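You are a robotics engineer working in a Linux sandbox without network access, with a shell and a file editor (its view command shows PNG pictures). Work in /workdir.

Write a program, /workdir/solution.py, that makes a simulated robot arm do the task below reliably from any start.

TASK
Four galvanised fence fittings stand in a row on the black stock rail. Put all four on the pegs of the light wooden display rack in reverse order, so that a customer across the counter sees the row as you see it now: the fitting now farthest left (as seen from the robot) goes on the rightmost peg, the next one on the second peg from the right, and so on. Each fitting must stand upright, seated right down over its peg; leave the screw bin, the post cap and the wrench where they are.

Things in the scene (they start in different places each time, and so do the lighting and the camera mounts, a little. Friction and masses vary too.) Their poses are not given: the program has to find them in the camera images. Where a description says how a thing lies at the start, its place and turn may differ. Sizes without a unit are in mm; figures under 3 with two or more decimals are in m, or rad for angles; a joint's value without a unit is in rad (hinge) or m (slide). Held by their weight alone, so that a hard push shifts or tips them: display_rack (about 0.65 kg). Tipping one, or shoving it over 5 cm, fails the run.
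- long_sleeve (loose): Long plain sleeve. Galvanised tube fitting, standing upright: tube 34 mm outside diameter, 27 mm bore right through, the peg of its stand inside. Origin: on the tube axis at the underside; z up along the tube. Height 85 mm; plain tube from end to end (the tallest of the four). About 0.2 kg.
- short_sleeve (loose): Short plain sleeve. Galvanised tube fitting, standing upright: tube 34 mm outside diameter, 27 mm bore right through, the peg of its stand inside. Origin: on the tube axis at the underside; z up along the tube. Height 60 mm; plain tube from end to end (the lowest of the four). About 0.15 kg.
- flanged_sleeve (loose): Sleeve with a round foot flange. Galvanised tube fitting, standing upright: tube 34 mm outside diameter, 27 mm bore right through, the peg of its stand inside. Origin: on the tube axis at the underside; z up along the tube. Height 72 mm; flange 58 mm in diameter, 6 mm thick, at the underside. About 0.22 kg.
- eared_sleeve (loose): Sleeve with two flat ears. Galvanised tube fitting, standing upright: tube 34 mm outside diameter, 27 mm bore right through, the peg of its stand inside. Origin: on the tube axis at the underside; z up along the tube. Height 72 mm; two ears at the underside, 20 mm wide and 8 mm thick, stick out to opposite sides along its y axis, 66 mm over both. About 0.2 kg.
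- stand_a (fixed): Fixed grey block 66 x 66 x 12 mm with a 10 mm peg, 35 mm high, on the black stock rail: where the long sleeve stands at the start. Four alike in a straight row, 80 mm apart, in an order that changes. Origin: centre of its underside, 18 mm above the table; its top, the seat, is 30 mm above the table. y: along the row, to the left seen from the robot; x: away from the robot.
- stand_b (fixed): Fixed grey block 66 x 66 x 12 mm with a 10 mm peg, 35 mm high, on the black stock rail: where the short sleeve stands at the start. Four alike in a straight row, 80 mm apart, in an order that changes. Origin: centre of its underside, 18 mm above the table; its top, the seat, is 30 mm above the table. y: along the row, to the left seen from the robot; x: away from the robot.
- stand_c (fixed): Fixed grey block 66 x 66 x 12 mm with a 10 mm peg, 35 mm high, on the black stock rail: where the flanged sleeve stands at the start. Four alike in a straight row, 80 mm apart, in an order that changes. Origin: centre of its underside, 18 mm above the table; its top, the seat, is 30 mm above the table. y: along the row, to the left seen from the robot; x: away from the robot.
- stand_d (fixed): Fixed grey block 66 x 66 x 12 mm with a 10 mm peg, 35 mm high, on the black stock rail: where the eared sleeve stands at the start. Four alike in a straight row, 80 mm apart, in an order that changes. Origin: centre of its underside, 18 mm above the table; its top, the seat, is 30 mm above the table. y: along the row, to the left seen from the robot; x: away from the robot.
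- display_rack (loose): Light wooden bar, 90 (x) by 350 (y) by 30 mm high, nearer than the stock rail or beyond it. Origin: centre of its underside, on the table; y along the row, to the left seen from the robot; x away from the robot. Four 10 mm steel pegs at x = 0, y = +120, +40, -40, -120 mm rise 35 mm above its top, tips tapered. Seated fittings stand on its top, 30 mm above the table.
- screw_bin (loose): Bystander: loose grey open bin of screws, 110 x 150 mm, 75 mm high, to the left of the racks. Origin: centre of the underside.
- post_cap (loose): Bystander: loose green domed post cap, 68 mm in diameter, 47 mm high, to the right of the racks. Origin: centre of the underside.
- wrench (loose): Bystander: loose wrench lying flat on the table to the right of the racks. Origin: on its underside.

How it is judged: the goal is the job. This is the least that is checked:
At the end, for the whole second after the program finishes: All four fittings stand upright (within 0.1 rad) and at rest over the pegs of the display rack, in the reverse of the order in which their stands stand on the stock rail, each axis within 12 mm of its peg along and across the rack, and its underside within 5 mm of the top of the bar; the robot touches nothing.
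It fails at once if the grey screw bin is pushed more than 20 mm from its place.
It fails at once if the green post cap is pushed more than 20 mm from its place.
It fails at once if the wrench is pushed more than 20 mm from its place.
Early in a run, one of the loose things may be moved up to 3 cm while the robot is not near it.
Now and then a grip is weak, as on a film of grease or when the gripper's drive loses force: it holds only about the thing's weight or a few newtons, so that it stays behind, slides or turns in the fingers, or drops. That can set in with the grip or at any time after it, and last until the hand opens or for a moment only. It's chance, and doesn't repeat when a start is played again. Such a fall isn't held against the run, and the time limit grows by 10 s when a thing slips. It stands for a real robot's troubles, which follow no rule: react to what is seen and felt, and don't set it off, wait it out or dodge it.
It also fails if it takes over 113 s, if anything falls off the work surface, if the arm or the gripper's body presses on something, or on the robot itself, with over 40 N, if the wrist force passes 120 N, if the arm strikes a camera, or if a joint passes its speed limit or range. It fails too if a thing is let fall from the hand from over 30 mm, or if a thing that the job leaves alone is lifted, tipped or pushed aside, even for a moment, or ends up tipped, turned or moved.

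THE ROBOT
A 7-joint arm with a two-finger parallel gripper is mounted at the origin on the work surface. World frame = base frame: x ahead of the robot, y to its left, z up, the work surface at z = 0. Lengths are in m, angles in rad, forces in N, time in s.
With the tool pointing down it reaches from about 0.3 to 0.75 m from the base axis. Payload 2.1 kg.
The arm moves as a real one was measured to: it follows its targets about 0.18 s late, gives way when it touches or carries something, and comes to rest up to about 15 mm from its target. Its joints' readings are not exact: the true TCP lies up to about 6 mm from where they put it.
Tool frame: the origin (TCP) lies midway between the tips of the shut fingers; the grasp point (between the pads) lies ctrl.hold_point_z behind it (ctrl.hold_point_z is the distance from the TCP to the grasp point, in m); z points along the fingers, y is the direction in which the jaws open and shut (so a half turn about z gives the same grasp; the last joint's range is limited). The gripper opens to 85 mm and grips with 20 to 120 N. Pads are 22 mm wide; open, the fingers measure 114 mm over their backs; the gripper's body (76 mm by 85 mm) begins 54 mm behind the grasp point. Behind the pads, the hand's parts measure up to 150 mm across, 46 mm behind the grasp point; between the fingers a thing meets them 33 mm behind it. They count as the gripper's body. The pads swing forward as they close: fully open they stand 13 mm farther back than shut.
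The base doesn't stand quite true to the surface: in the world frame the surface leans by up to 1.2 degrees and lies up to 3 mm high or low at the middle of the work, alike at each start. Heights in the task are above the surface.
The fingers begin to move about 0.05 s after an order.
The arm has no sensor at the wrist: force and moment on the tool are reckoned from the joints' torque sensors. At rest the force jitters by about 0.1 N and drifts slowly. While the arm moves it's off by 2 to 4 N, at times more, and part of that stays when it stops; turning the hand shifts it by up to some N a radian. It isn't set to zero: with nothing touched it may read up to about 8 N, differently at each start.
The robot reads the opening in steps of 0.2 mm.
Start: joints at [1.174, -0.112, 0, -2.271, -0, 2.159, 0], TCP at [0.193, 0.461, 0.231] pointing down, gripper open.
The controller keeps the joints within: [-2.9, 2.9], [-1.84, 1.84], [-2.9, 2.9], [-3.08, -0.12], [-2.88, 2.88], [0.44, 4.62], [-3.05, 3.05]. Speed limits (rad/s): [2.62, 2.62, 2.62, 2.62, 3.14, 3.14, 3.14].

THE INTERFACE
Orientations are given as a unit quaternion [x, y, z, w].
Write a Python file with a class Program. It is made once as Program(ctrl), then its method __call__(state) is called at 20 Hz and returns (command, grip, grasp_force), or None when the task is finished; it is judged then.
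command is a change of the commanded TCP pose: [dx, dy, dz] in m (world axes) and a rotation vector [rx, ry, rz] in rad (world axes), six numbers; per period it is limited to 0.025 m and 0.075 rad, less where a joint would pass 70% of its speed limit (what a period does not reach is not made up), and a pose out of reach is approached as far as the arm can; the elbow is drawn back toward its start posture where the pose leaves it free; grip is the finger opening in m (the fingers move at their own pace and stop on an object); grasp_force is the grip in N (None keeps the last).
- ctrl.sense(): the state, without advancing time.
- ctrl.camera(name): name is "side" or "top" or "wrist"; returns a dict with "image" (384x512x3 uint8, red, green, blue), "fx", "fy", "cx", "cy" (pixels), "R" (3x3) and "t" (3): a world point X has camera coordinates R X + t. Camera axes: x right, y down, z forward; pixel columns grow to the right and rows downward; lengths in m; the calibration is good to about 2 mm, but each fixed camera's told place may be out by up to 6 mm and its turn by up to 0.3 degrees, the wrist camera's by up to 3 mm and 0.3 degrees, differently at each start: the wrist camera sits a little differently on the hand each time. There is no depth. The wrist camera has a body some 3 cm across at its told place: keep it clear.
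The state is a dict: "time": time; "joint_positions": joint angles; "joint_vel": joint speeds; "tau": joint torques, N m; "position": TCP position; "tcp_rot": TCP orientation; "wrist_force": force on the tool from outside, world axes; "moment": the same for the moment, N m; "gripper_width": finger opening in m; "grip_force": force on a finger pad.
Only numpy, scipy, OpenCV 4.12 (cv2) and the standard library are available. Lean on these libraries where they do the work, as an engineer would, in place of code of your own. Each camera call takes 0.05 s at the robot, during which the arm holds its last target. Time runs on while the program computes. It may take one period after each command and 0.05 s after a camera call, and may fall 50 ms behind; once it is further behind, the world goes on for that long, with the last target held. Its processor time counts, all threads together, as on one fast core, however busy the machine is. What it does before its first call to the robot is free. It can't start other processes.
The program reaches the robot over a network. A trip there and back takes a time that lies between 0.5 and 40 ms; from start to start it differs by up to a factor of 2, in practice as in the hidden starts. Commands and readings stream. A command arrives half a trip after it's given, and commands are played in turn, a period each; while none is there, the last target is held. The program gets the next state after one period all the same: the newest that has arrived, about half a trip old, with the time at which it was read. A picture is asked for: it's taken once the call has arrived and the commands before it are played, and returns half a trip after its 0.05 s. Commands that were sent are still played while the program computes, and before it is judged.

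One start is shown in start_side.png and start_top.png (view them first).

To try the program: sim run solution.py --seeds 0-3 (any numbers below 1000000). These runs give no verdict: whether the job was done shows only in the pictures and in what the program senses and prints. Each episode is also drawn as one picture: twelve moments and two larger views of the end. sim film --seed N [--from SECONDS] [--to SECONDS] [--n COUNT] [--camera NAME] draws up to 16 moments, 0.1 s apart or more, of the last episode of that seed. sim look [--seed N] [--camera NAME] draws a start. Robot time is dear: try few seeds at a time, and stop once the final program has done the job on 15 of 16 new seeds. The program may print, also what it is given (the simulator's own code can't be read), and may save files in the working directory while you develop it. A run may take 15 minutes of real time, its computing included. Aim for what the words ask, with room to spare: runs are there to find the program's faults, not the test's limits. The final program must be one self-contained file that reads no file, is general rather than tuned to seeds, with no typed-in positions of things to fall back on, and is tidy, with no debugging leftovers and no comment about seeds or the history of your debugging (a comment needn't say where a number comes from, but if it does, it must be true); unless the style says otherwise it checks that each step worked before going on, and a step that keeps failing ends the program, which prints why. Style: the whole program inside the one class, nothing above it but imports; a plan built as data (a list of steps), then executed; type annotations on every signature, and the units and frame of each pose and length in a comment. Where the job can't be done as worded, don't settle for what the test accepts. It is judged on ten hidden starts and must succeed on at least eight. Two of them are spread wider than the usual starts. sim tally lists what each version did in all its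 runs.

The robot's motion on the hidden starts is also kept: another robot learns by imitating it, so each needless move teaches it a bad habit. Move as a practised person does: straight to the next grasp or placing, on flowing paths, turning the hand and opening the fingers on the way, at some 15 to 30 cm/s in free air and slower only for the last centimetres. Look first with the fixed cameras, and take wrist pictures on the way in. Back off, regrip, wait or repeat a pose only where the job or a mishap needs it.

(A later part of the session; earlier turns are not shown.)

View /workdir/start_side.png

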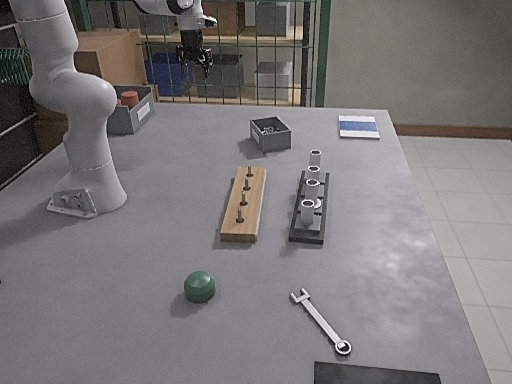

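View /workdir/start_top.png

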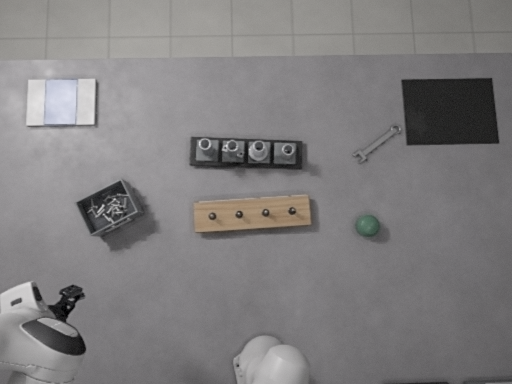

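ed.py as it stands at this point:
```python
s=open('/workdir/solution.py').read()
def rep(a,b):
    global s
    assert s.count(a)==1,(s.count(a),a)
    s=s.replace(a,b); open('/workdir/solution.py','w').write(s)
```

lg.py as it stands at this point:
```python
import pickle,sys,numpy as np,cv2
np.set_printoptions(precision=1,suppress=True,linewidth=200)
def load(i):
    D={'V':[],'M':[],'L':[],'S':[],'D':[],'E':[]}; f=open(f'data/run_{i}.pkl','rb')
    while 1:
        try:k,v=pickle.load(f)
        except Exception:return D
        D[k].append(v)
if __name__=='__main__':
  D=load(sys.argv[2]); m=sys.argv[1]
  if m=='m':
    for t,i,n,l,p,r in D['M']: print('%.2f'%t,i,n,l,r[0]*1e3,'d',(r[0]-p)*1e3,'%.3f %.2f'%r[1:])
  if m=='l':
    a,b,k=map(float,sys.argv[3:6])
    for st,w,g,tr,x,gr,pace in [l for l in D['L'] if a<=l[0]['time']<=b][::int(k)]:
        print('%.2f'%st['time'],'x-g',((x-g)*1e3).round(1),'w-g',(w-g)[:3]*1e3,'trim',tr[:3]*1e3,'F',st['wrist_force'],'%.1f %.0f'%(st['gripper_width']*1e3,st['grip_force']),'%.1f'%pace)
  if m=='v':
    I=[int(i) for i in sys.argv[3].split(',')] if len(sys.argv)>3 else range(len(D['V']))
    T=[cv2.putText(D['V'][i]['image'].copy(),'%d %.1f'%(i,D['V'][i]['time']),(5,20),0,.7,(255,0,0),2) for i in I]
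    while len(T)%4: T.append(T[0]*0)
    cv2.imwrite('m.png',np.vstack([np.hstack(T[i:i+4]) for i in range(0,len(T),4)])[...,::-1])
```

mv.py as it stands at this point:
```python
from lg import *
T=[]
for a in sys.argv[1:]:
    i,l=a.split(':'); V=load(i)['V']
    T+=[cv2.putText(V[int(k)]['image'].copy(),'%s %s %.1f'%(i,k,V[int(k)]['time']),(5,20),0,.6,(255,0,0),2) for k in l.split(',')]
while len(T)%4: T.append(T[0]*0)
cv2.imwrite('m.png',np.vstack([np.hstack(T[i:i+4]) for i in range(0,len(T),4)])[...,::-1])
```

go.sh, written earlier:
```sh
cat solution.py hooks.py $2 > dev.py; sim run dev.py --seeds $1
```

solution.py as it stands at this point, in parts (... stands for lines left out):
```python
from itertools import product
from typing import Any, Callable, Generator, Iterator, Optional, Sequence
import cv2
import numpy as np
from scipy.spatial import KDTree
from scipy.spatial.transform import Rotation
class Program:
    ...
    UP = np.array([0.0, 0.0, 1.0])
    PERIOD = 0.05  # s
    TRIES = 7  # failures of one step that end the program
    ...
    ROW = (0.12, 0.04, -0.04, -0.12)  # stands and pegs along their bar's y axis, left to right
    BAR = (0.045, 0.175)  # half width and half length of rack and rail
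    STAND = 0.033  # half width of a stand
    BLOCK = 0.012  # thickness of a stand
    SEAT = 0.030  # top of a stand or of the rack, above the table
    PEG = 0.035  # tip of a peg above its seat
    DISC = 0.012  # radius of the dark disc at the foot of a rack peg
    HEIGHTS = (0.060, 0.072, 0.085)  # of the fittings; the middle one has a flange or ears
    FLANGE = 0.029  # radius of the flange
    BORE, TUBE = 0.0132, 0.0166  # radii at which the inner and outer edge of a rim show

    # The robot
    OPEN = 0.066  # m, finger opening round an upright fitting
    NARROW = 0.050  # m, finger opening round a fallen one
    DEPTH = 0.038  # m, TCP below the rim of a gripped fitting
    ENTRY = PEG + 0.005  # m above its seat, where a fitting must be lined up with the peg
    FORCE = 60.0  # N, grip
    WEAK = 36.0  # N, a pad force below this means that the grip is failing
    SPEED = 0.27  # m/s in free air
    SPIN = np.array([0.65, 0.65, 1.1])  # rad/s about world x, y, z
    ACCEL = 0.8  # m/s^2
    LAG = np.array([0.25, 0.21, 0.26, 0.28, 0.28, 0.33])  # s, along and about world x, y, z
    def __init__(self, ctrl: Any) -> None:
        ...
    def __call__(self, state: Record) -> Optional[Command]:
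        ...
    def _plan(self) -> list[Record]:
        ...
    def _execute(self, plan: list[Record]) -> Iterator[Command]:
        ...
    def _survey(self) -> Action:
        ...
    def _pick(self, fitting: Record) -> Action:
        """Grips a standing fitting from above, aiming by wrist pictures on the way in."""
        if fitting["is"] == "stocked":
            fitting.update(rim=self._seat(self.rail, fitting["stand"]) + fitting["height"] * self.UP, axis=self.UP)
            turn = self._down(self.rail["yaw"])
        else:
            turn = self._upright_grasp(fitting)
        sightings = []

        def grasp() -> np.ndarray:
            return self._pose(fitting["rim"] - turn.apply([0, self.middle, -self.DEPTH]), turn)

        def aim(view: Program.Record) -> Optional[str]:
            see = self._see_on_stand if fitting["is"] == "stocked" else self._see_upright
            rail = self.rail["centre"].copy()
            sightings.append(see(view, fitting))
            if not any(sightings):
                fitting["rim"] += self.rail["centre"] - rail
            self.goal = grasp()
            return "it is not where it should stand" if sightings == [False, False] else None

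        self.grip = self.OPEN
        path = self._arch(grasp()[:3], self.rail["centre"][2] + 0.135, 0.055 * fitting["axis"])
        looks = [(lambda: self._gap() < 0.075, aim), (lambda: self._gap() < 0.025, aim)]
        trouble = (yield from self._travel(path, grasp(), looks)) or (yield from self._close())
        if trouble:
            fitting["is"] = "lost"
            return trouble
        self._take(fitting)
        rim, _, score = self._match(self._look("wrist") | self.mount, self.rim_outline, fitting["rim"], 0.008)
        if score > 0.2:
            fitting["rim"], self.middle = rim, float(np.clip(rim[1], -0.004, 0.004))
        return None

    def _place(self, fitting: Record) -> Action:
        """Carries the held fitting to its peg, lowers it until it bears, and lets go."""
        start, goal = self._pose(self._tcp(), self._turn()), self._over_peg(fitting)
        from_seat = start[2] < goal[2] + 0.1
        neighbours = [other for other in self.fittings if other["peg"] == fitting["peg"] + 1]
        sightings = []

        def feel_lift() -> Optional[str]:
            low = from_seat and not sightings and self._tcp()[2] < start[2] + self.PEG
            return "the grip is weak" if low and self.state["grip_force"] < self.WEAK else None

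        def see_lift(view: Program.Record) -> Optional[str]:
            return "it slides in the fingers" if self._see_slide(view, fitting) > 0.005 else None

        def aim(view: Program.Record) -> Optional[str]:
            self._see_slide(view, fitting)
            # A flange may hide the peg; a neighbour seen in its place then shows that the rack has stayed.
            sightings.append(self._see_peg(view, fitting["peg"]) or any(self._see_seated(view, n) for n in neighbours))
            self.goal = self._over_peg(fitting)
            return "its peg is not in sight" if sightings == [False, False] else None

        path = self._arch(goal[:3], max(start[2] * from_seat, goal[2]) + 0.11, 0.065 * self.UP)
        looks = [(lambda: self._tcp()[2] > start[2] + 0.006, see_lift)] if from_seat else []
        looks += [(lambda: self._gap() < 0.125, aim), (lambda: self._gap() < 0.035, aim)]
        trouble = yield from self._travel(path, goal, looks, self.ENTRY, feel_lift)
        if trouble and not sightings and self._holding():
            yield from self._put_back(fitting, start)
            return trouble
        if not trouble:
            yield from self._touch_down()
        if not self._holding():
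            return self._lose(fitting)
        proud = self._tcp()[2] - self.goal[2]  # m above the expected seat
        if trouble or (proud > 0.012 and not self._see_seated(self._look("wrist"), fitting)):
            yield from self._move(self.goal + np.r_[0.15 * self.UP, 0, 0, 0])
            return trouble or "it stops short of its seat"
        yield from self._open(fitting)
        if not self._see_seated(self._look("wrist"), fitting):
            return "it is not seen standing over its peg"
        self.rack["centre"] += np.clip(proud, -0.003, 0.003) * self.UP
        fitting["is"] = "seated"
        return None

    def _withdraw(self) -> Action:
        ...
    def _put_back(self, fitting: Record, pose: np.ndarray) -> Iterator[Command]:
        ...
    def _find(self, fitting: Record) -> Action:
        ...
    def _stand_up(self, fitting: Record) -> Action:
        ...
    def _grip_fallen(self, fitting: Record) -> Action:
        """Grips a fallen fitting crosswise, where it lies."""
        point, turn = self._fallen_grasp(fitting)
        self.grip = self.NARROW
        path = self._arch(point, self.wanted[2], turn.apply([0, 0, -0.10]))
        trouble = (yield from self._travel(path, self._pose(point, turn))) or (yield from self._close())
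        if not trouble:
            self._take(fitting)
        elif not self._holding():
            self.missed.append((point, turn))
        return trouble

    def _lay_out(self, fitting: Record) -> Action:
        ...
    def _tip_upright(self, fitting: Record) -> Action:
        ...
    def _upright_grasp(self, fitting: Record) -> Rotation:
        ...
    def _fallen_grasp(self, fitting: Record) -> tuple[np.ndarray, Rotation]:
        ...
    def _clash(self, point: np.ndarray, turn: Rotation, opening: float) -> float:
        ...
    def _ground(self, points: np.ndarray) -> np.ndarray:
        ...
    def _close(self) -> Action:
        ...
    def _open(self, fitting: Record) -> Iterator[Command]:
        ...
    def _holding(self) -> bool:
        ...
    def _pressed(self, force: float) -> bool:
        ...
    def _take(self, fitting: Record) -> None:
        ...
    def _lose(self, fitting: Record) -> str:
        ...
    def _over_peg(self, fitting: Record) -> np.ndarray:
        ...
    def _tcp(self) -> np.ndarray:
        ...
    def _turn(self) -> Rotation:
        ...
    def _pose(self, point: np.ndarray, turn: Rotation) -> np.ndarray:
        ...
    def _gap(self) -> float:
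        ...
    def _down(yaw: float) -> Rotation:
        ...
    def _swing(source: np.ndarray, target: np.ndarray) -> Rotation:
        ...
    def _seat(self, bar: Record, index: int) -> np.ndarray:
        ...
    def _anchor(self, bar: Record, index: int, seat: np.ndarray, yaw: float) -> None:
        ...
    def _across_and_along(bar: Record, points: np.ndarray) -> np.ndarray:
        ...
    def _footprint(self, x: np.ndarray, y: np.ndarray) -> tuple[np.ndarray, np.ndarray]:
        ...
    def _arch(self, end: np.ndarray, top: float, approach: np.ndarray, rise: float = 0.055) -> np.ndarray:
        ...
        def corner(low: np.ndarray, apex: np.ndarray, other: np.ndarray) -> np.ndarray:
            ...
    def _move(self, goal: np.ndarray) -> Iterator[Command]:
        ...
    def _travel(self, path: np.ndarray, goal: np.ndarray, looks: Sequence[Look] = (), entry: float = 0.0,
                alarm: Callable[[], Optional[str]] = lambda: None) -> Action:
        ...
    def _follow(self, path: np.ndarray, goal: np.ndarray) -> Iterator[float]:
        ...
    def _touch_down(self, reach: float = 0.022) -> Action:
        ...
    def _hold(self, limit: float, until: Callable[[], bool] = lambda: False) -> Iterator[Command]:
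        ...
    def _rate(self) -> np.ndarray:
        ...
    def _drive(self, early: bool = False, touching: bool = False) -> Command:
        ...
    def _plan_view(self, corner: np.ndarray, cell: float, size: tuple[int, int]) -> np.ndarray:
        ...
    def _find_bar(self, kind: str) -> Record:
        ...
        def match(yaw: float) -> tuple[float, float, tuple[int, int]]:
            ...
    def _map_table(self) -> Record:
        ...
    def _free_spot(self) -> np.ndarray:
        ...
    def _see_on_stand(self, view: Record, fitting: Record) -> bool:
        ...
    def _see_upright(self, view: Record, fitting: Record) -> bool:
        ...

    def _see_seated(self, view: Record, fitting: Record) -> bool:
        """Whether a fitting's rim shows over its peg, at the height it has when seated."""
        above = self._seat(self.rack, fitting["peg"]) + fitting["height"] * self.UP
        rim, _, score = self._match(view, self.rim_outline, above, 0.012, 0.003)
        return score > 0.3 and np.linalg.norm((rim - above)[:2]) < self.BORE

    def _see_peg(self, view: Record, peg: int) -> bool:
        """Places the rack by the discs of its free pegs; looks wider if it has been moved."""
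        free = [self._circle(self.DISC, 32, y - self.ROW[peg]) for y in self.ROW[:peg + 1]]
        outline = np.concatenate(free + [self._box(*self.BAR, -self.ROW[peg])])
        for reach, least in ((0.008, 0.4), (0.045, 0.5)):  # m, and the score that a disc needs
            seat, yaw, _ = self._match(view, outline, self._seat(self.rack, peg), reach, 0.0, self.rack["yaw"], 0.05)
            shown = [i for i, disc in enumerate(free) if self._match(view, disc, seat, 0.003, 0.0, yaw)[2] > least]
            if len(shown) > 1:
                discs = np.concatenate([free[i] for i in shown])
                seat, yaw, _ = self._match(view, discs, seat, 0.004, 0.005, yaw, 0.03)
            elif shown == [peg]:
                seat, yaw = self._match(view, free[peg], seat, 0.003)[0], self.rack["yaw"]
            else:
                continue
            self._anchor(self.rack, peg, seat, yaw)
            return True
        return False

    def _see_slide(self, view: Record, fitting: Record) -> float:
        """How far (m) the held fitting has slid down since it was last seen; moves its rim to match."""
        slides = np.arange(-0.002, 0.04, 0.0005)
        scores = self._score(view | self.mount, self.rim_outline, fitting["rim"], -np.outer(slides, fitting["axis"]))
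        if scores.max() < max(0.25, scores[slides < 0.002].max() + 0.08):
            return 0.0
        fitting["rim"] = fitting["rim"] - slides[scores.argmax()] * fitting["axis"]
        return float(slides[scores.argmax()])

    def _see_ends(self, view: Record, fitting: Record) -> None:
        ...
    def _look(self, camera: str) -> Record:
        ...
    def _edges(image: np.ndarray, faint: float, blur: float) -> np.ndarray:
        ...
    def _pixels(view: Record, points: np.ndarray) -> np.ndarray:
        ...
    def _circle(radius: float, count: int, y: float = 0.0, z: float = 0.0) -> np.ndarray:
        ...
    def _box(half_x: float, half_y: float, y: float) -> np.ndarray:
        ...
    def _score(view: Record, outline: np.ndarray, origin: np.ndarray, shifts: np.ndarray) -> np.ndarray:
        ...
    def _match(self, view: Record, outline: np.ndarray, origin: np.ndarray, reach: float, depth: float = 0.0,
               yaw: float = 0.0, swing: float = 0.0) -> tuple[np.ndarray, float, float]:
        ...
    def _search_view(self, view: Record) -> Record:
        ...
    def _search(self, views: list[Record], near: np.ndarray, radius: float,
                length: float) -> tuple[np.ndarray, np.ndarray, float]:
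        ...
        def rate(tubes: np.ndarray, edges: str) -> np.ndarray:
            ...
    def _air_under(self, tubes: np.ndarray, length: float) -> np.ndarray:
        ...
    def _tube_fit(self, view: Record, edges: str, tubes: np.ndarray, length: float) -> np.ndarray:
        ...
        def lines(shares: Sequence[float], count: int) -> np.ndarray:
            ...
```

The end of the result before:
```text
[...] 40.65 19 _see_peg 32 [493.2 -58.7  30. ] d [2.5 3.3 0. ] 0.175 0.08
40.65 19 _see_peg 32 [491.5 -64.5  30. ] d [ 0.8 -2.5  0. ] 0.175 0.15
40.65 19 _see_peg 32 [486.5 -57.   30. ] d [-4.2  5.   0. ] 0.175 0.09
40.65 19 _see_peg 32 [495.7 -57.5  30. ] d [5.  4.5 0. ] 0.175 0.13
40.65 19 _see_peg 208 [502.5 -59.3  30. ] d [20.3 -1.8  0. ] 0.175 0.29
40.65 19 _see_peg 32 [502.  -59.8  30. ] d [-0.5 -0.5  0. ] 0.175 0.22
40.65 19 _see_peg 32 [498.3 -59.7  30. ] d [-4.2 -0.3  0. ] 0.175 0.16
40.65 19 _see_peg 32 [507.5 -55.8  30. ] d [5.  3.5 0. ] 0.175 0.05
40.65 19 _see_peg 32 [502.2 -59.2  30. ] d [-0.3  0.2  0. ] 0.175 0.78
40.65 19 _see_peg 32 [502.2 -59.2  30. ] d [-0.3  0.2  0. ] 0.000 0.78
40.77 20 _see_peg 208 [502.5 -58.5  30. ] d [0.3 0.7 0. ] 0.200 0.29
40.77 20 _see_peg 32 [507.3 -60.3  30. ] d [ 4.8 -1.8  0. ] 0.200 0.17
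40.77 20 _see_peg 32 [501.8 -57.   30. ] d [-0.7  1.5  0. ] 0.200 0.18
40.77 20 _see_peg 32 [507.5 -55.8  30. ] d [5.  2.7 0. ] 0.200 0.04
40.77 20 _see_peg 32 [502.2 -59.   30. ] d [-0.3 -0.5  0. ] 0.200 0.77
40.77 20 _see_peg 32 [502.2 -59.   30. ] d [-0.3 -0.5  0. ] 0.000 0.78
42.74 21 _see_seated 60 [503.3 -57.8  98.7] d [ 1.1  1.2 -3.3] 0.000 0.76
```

```bash
cd /workdir && python3 - <<'E'
from ed import rep
rep('''        path = self._arch(point, self.wanted[2], turn.apply([0, 0, -0.10]))
        trouble = (yield from self._travel(path, self._pose(point, turn))) or (yield from self._close())
''','''        before = point - turn.apply([0, 0, 0.045])
        path = self._arch(before, self.wanted[2], turn.apply([0, 0, -0.055]))
        yield from self._travel(path, self._pose(before, turn))
        yield from self._hold(1.2, lambda: np.hypot(*turn.inv().apply(self._tcp() - before)[:2]) < 0.002)
        yield from self._travel(np.array([self.wanted[:3], point]), self._pose(point, turn))
        trouble = yield from self._close()
''')
rep('''"""Grips a fallen fitting crosswise, where it lies."""''','''"""Lines up over a fallen fitting and grips it crosswise, where it lies."""''')
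E
awk 'length>120' solution.py; sh go.sh 35 h_drop.py
```

```text
seed 35: ran (102.02 s, 6.55 s of it while the program computed)
  peaks (forces smoothed over 0.04 s; joint_speed as a share of its limit): {'wrist_N': 12.2, 'joint_speed': 0.49}
  printed:
    log /workdir/data/run_570669.pkl
    4.7 s, seat fitting 1: it slipped out of the fingers
     9.3 search 9 [561.6 278.5  40.9] [ -2. -52.  85.] 0.33
     15.6 search 12 [541.1 318.   17. ] [-34.  93.  13.] 0.37
     grasp [539.3 317.4   6.2] [-18.6  -6.9 -98. ] clash 0.000
     spot [ 200. -370.    0.]
     ends 12 0.072 [ 99.3  -0.  -12.2] [ 99.3  -0.  -12.2]
    42.6 s, seat fitting 1: its peg is not in sight
    53.4 s, seat fitting 3: the grip is weak
    62.1 s, seat fitting 4: it slipped out of the fingers
     66.6 search 49 [565.1  83.8  26.4] [99.  9. 15.] 0.62
     73.1 search 52 [564.9  84.3  26.6] [-95. -11. -29.] 0.55
     grasp [565.   83.3  10.6] [   0.   -0. -100.] clash 0.000
     spot [ 200. -370.    0.]
     ends 52 0.072 [ 95.8   0.  -28.6] [ 95.8   0.  -28.6]
    All four fittings are seated.
seed 35 drawn, picture: /workdir/pics/film_48_35.png
1 run
```

View /workdir/pics/film_48_35.png

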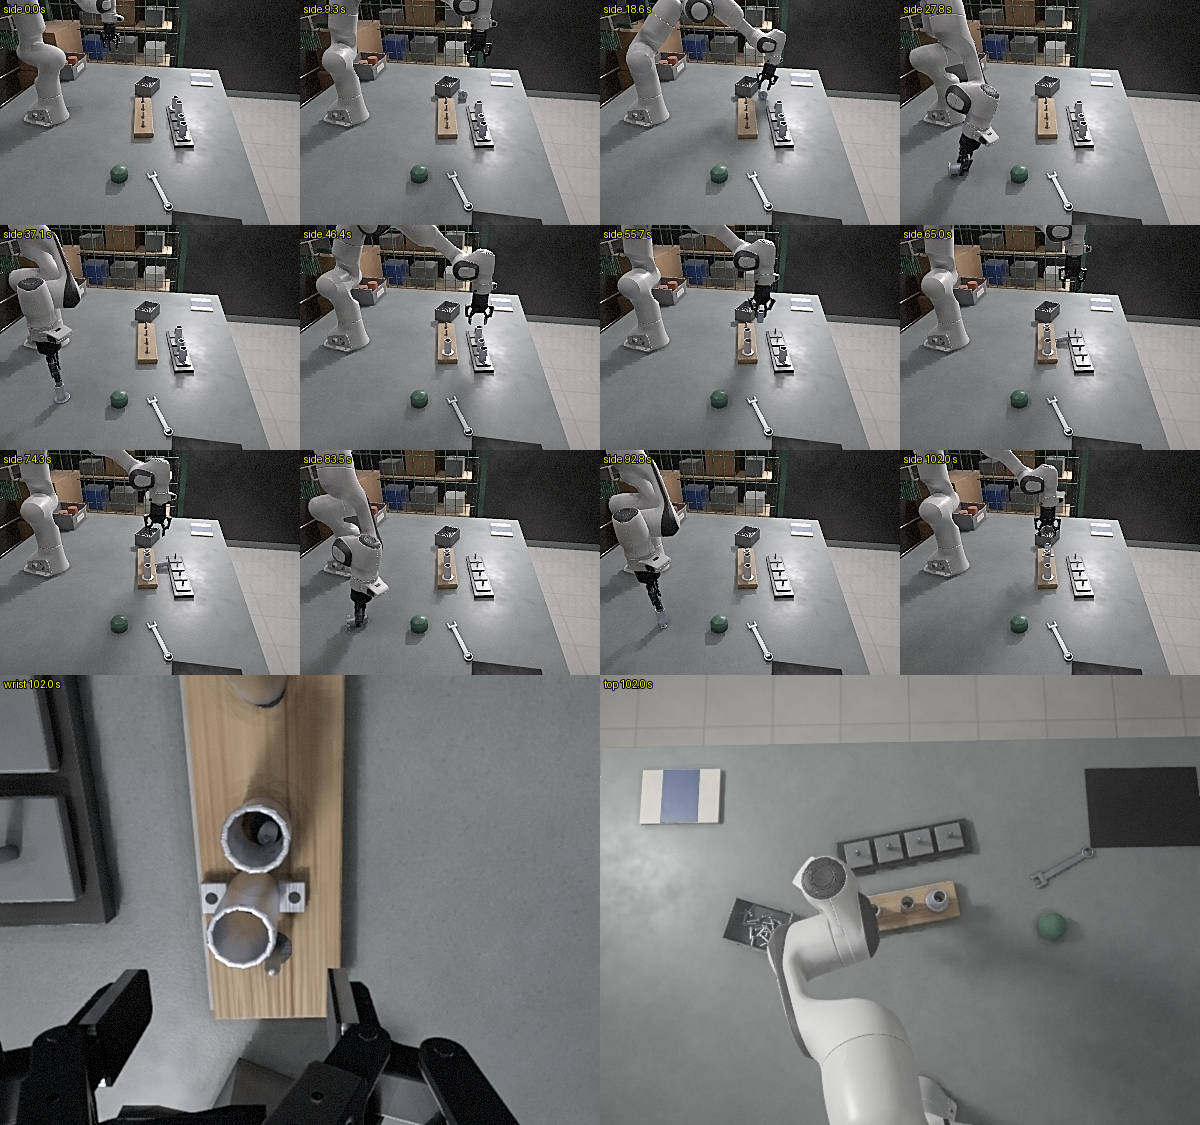

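```bash
cd /workdir && python3 lg.py m 570669 | awk '$1>56 && $1<59 || $1>94'; python3 -c "
from lg import load
print(len(load(570669)['V']))"; cp data/run_570669.pkl data/run_1.pkl
```

```text
57.31 39 _see_seated 60 [477.4 101.9  88.1] d [ 1.1 -0.6  3. ] 0.000 0.70
58.92 40 _see_on_stand 96 [673.1 -97.4  28. ] d [ 0.4 -1.8  0.7] 0.199 0.84
58.92 40 _see_on_stand 60 [ 668.6 -101.4  102.7] d [-4.4 -3.9  2.7] 0.000 0.80
94.66 55 _pick 60 [  1.4  -0.8 -36.1] d [1.7 0.2 0. ] 0.000 0.45
97.40 57 _see_peg 112 [462.  177.3  27.8] d [ 2.5 -1.5  0. ] 0.187 0.31
97.40 57 _see_peg 32 [460.7 176.1  27.8] d [-1.3 -1.2  0. ] 0.187 0.28
97.40 57 _see_peg 112 [468.5 149.1  27.8] d [  9.  -29.7   0. ] 0.172 0.35
97.40 57 _see_peg 32 [473.5 146.4  27.8] d [ 5.  -2.7  0. ] 0.172 0.53
97.40 57 _see_peg 32 [473.5 146.3  27.8] d [ 5.  -2.8  0. ] 0.000 0.53
97.77 58 _see_peg 112 [467.2 150.3  27.8] d [-6.3  4.   0. ] 0.197 0.36
97.77 58 _see_peg 32 [467.5 149.6  27.8] d [ 0.3 -0.7  0. ] 0.197 0.24
97.77 58 _see_peg 112 [475.5 108.4  27.8] d [  2.  -37.8   0. ] 0.197 0.41
97.77 58 _see_peg 32 [473.3 108.9  27.8] d [-2.2  0.5  0. ] 0.197 0.28
97.77 58 _see_seated 60 [493.5  73.6  86.8] d [ 5.7  6.1 -1. ] 0.000 0.18
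99.54 59 _see_seated 60 [476.7 148.5  99.8] d [3.3 2.2 0. ] 0.000 0.68
60
```

```bash
cd /workdir && python3 mv.py 1:56,57,58,59
```

View /workdir/m.png

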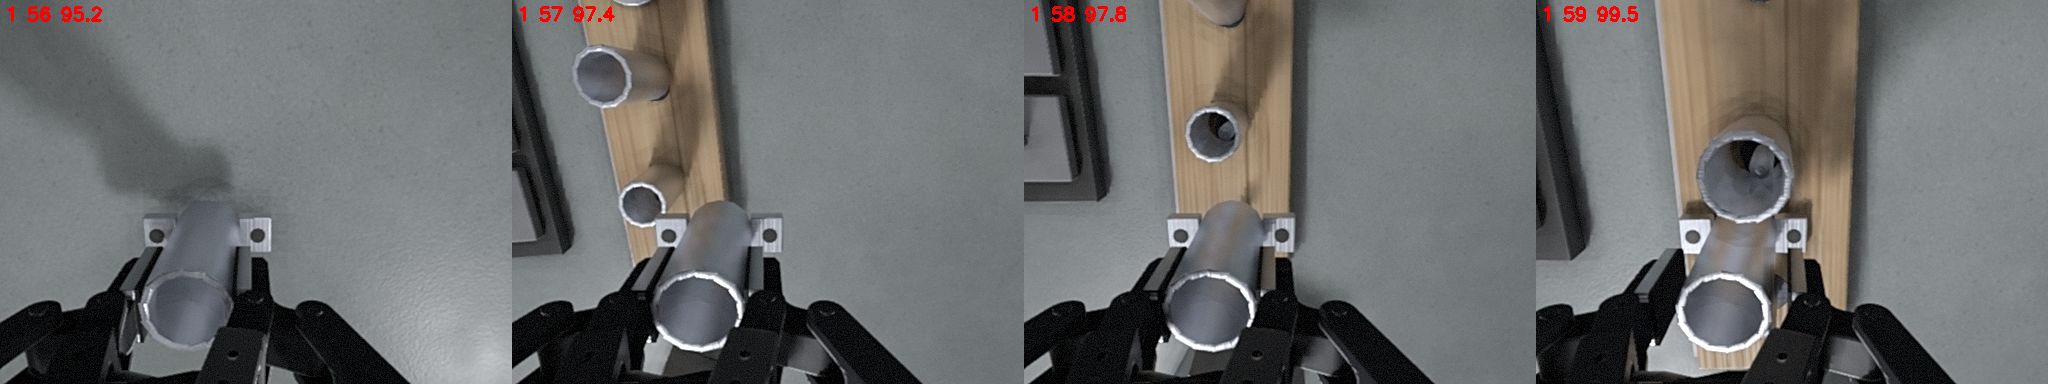

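```bash
cd /workdir && cat > dk.py <<'E'
import glob,os,numpy as np,cv2
from lg import load
from solution import Program as P
rows=[];T=[]
for f in sorted(glob.glob('data/run_*.pkl'),key=os.path.getmtime):
    i=f[9:-4]; D=load(i)
    for t,k,n,l,p,r in D['M']:
        if n!='_see_peg' or l!=32 or r[2]<0.4: continue
        v=dict(D['V'][k]); v['K']=np.array([[v['fx'],0,v['cx']],[0,v['fy'],v['cy']],[0,0,1]]); v['eye']=-v['R'].T@v['t']; v['edges']=P._edges(v['image'],.03,.8)
        c,s=np.cos(r[1]),np.sin(r[1]); R=np.array([[c,-s,0],[s,c,0],[0,0,1]])
        y=min((0,.08,.16,.24),key=lambda y:abs(P._score(v,P._circle(.012,32,y)@R.T,r[0],np.zeros((1,3)))[0]-r[2]))
        g=[]
        for rad in(.0095,.0145):
            u,w=np.float32(P._pixels(v,r[0]+P._circle(rad,32,y)[:,0]@R.T)).T
            g.append(cv2.remap(v['image'],u[None],w[None],cv2.INTER_LINEAR)[0,:,0].astype(float))
        fr=np.mean(g[0]<.7*g[1]); rows.append((fr,r[2],i,k))
        T.append((fr,cv2.putText(cv2.resize(cv2.getRectSubPix(v['image'],(70,70),(float(u.mean()),float(w.mean()))),(140,140)),'%.2f %.2f'%(fr,r[2]),(2,14),0,.5,(255,0,0),1)))
print(len(rows),np.histogram([r[0] for r in rows],np.linspace(0,1,11))[0])
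T.sort(key=lambda t:t[0]); T=[t[1] for t in T[:72]]
cv2.imwrite('m.png',np.vstack([np.hstack(T[i:i+12]) for i in range(0,72,12)])[...,::-1])
print([(round(a,2),c,d) for a,b,c,d in sorted(rows)[:25]])
E
python3 dk.py
```

View /workdir/m.png

```text
426 [  0   1   9   1   5  29  33  43 259  46]
[(np.float64(0.12), '914691', 38), (np.float64(0.22), '914691', 37), (np.float64(0.22), '914691', 38), (np.float64(0.22), '1', 57), (np.float64(0.22), '570669', 57), (np.float64(0.22), '1', 57), (np.float64(0.22), '570669', 57), (np.float64(0.25), '184566', 31), (np.float64(0.28), '184566', 31), (np.float64(0.28), '234154', 10), (np.float64(0.34), '975698', 5), (np.float64(0.41), '479930', 32), (np.float64(0.41), '234154', 24), (np.float64(0.47), '178165', 13), (np.float64(0.47), '178165', 13), (np.float64(0.47), '479930', 39), (np.float64(0.5), '948016', 5), (np.float64(0.5), '479930', 39), (np.float64(0.5), '390620', 17), (np.float64(0.5), '234154', 17), (np.float64(0.53), '194769', 20), (np.float64(0.53), '194769', 20), (np.float64(0.53), '671197', 5), (np.float64(0.53), '458612', 26), (np.float64(0.53), '184566', 59)]
```

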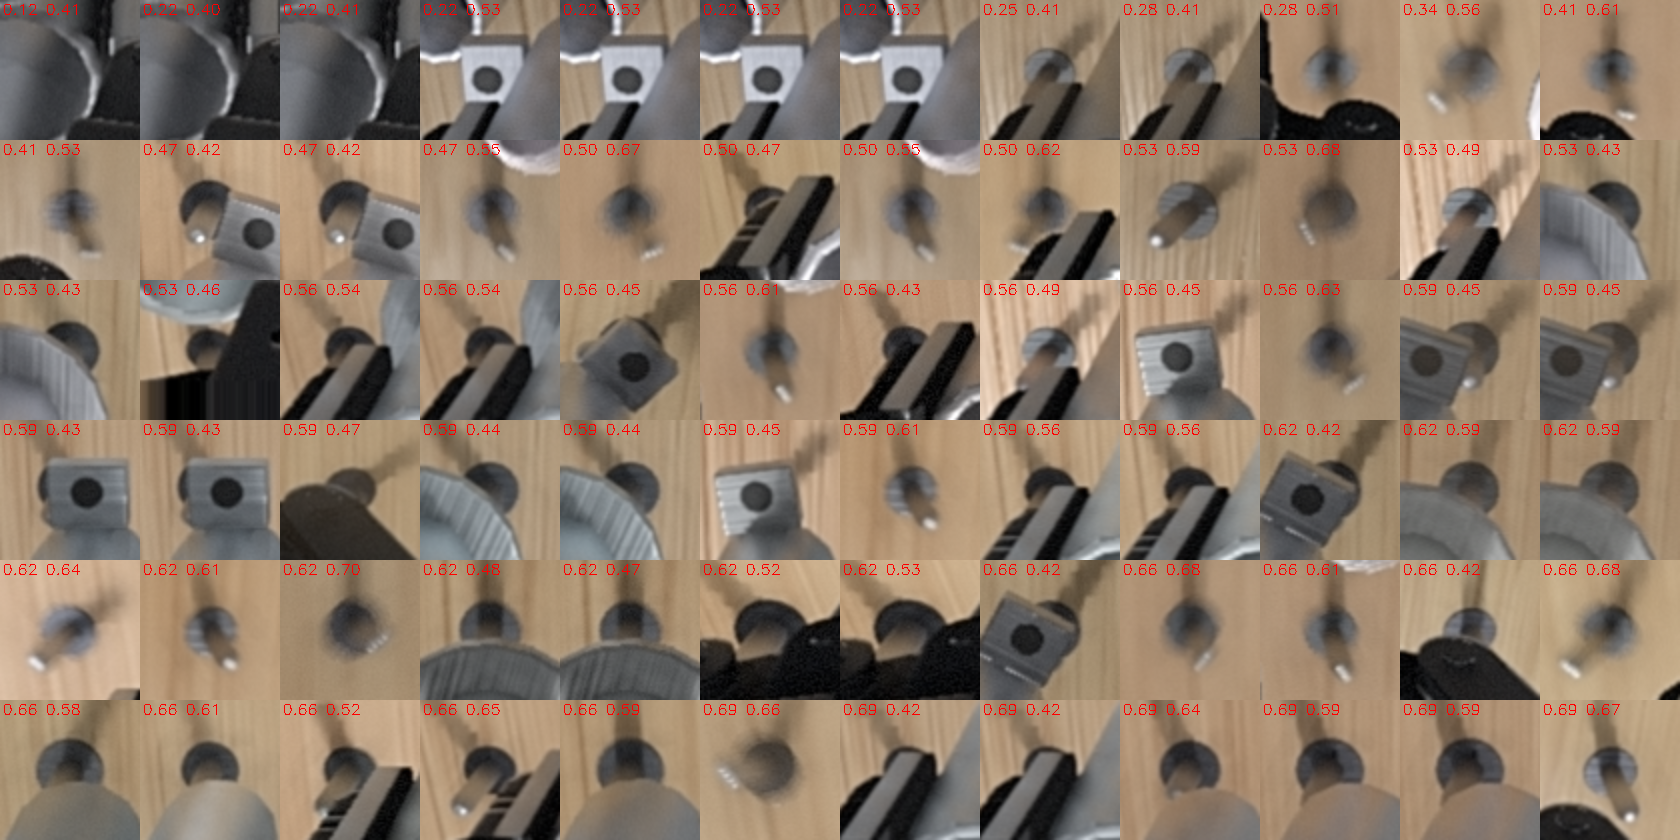

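```bash
cd /workdir && python3 - <<'E'
from ed import rep
rep('''        neighbours = [other for other in self.fittings if other["peg"] == fitting["peg"] + 1]
        sightings = []
''','''        sightings = []
''')
rep('''            # A flange may hide the peg; a neighbour seen in its place then shows that the rack has stayed.
            sightings.append(self._see_peg(view, fitting["peg"]) or any(self._see_seated(view, n) for n in neighbours))
''','''            sightings.append(self._see_rack(view, fitting))
''')
rep('''    FLANGE = 0.029  # radius of the flange
''','''    FLANGE, EARS = 0.029, 0.035  # radius of the flange, and of the ears' corners
''')
s=open('solution.py').read()
a=s.index('    def _see_peg('); b=s.index('    def _see_slide(')
rep(s[a:b],'''    def _see_rack(self, view: Record, fitting: Record) -> bool:
        """Checks the rack's place, looking past the held fitting, whose own edges are blanked out.

        If the pegs are hidden, the seated neighbour shows that the rack has stayed. If it has been
        moved, the pegs are sought farther off, and the neighbour must have moved with them.
        """
        foot = self.EARS if fitting["height"] == self.HEIGHTS[1] else self.TUBE
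        body = np.r_[self._circle(foot + 0.001, 24, z=-fitting["height"]), self._circle(self.TUBE + 0.002, 24)]
        body = fitting["rim"] + self._swing(self.UP, fitting["axis"]).apply(body[:, 0])  # m, tool frame
        cv2.fillConvexPoly(view["edges"], cv2.convexHull(np.int32(self._pixels(view | self.mount, body))), (0, 0))
        peg, known = fitting["peg"], dict(self.rack)
        neighbours = [other for other in self.fittings if other["peg"] == peg + 1]
        if self._see_pegs(view, peg, 0.008, 0.4) or any(self._see_seated(view, other) for other in neighbours):
            return True
        if self._see_pegs(view, peg, 0.045, 0.5) and all(self._see_seated(view, other) for other in neighbours):
            return True
        self.rack.update(known)
        return False

    def _see_pegs(self, view: Record, peg: int, reach: float, least: float) -> bool:
        """Places the rack by those discs of its free pegs that reach the least score, within reach (m)."""
        free = [self._circle(self.DISC, 32, y - self.ROW[peg]) for y in self.ROW[:peg + 1]]
        outline = np.concatenate(free + [self._box(*self.BAR, -self.ROW[peg])])
        seat, yaw, _ = self._match(view, outline, self._seat(self.rack, peg), reach, 0.0, self.rack["yaw"], 0.05)
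        shown = [i for i, disc in enumerate(free) if self._match(view, disc, seat, 0.003, 0.0, yaw)[2] > least]
        if len(shown) > 1:
            seat, yaw, _ = self._match(view, np.concatenate([free[i] for i in shown]), seat, 0.004, 0.005, yaw, 0.03)
        elif shown == [peg]:
            seat, yaw = self._match(view, free[peg], seat, 0.003)[0], self.rack["yaw"]
        else:
            return False
        self._anchor(self.rack, peg, seat, yaw)
        return True

''')
E
awk 'length>120' solution.py
cat > rk.py <<'E'
import glob,os,numpy as np,cv2
from lg import load
from solution import Program as P
from scipy.spatial.transform import Rotation
np.set_printoptions(precision=1,suppress=True,linewidth=200)
T=[]
for f in sorted(glob.glob('data/run_*.pkl'),key=os.path.getmtime)[3:]:
    i=f[9:-4]; D=load(i)
    if len(D['V'])<6: continue
    p=P.__new__(P); p.rim_outline=np.concatenate([p._circle(p.BORE,24),p._circle(p.TUBE,36)])
    p.fittings=[{'peg':3-k,'height':.072} for k in range(4)]
    h=.072;rim=None;done=set();out=[];seat=None;p.mount=None;yaw=None
    for j,(t,k,n,l,g,r) in enumerate(D['M']):
        if n=='_see_on_stand' and l==96: seat=r[0]
        if n=='_see_on_stand' and l==60 and r[2]>.55: h=min(p.HEIGHTS,key=lambda x:abs(r[0][2]-seat[2]-x))
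        if n=='_pick':
            rim=r[0]
            if p.mount is None:
                v=D['V'][k]; st=min(D['L'],key=lambda l:abs(l[0]['time']-t-.05))[0]; R=Rotation.from_quat(st['tcp_rot'])
                p.mount={'R':v['R']@R.as_matrix(),'eye':R.inv().apply(-v['R'].T@v['t']-st['position'])}
        if n!='_see_peg' or k in done or rim is None or abs(rim[0])>.1: continue
        done.add(k); peg=(l-80)//32-1
        if not 0<=peg<4: continue
        v=dict(D['V'][k]); v['K']=np.array([[v['fx'],0,v['cx']],[0,v['fy'],v['cy']],[0,0,1]]); v['eye']=-v['R'].T@v['t']; v['edges']=P._edges(v['image'],.03,.8)
        p.rack={'centre':g*1,'yaw':r[1]}; p._anchor(p.rack,peg,g,r[1])
        F=p.fittings[3-peg]; F.update(height=h,rim=rim,axis=np.array([0,0,-1.]))
        ok=p._see_rack(v,F); d=np.linalg.norm((p._seat(p.rack,peg)-g)[:2])*1e3
        out.append('%d%s:%s'%(peg,'*' if h==.072 else '', 'NO' if not ok else 'n' if d==0 else '%.0f'%d))
        if i=='1' and peg in(0,3): im=v['image'].copy(); im[(v['edges']==0).all(2),1]//=2; T.append(im)
    print(i,' '.join(out))
T=T[:8]
while len(T)%4: T.append(T[0]*0)
cv2.imwrite('m.png',np.vstack([np.hstack(T[i:i+4]) for i in range(0,len(T),4)])[...,::-1])
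E
python3 rk.py
```

View /workdir/m.png

```text
534158 
828604 
395447 
613803 
386602 
702961 
886420 
61377 
580135 
73916 
338678 3:27 3:2
184566 3:7 3:3 2*:2 2*:1 1:0 1:2 1:2 1:2 0*:3 0*:0
975698 3*:35 3*:NO
713392 3:19 3:2 2:4 2:2 1*:3 1*:n 1*:0 1*:n 0*:0 0*:n 0*:3 0*:0
315161 3*:19 3*:NO 3*:NO 3*:4 3*:1 2*:3 2*:0 1:2 1:2 0:1 0:1
914691 3:31 3:1 2:3 2:2 1*:1 1*:n 1*:n 1*:0 0*:8 0*:1 0*:n 0*:1
234154 3*:20 3*:1 2:1 2:3 1:1 1:4 1:5 1:2 0*:5 0*:2
581722 3*:23 3*:7 3*:NO 2:4 2:2 1:0 1:3 0*:2 0*:NO 0*:n
206793 3:32 3:3 2*:7 2*:n 1:2 1:2 0*:0 0*:3 0*:n
825623 3*:32 3*:2 2*:2 2*:1 1:1 1:3 0:3 0:3
260615 3*:24 3*:2 2:2 2:1 1:1 1:2 0*:2 0*:n
948016 3*:25 3*:NO 2*:1 2*:0 1:2 1:2 0:0 0:2
458612 3*:27 3*:NO 2:2 2:2 1:5 1:1 0*:n 0*:0
194769 3:31 3:2 2:3 2:2 1*:2 1*:n 0*:2 0*:n
760913 3*:17 3*:NO 2*:3 2*:2 1:1 1:2 0:2 0:2
539596 3:30 3:4 2*:5 2*:n 1:1 1:2 0*:n 0*:n
959058 3*:24 3*:NO 2:4 2:4 1:8 1:4 0*:n 0*:0
605793 3*:24 3*:2 2*:3 2*:n 1:1 1:1 0:2 0:0
984751 3*:31 3*:NO 2:2 2:2 1*:6 1*:0 0:2 0:2
178165 3*:26 3*:NO 2*:6 2*:n 1:6 1:2 0:3 0:1
572446 3*:20 3*:NO 2:1 2:2 1:1 1:3 0*:1 0*:n
278013 3*:28 3*:NO 2:3 2:3 1:4 1:2 0*:n 0*:n
154736 3*:18 3*:NO 3*:2 2*:1 2*:n 1:2 1:2 0:0 0:3
479930 3:19 3:NO 3:3 2*:2 2*:n 1:2 1:4 0*:4 0*:n
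390620 3:36 3:4 2:4 2:3 1*:6 1*:n 0*:0 0*:0
671197 3:21 3:4 2:4 2:2 1*:4 1*:3 1*:4 0*:0 0*:n 0*:11 0*:0
570669 3*:NO 3*:NO 3*:NO 3*:1 2:2 2:2 1:1 1:3 0*:4 0*:n 0*:NO
1 3*:NO 3*:NO 3*:NO 3*:1 2:2 2:2 1:1 1:3 0*:4 0*:n 0*:NO
```

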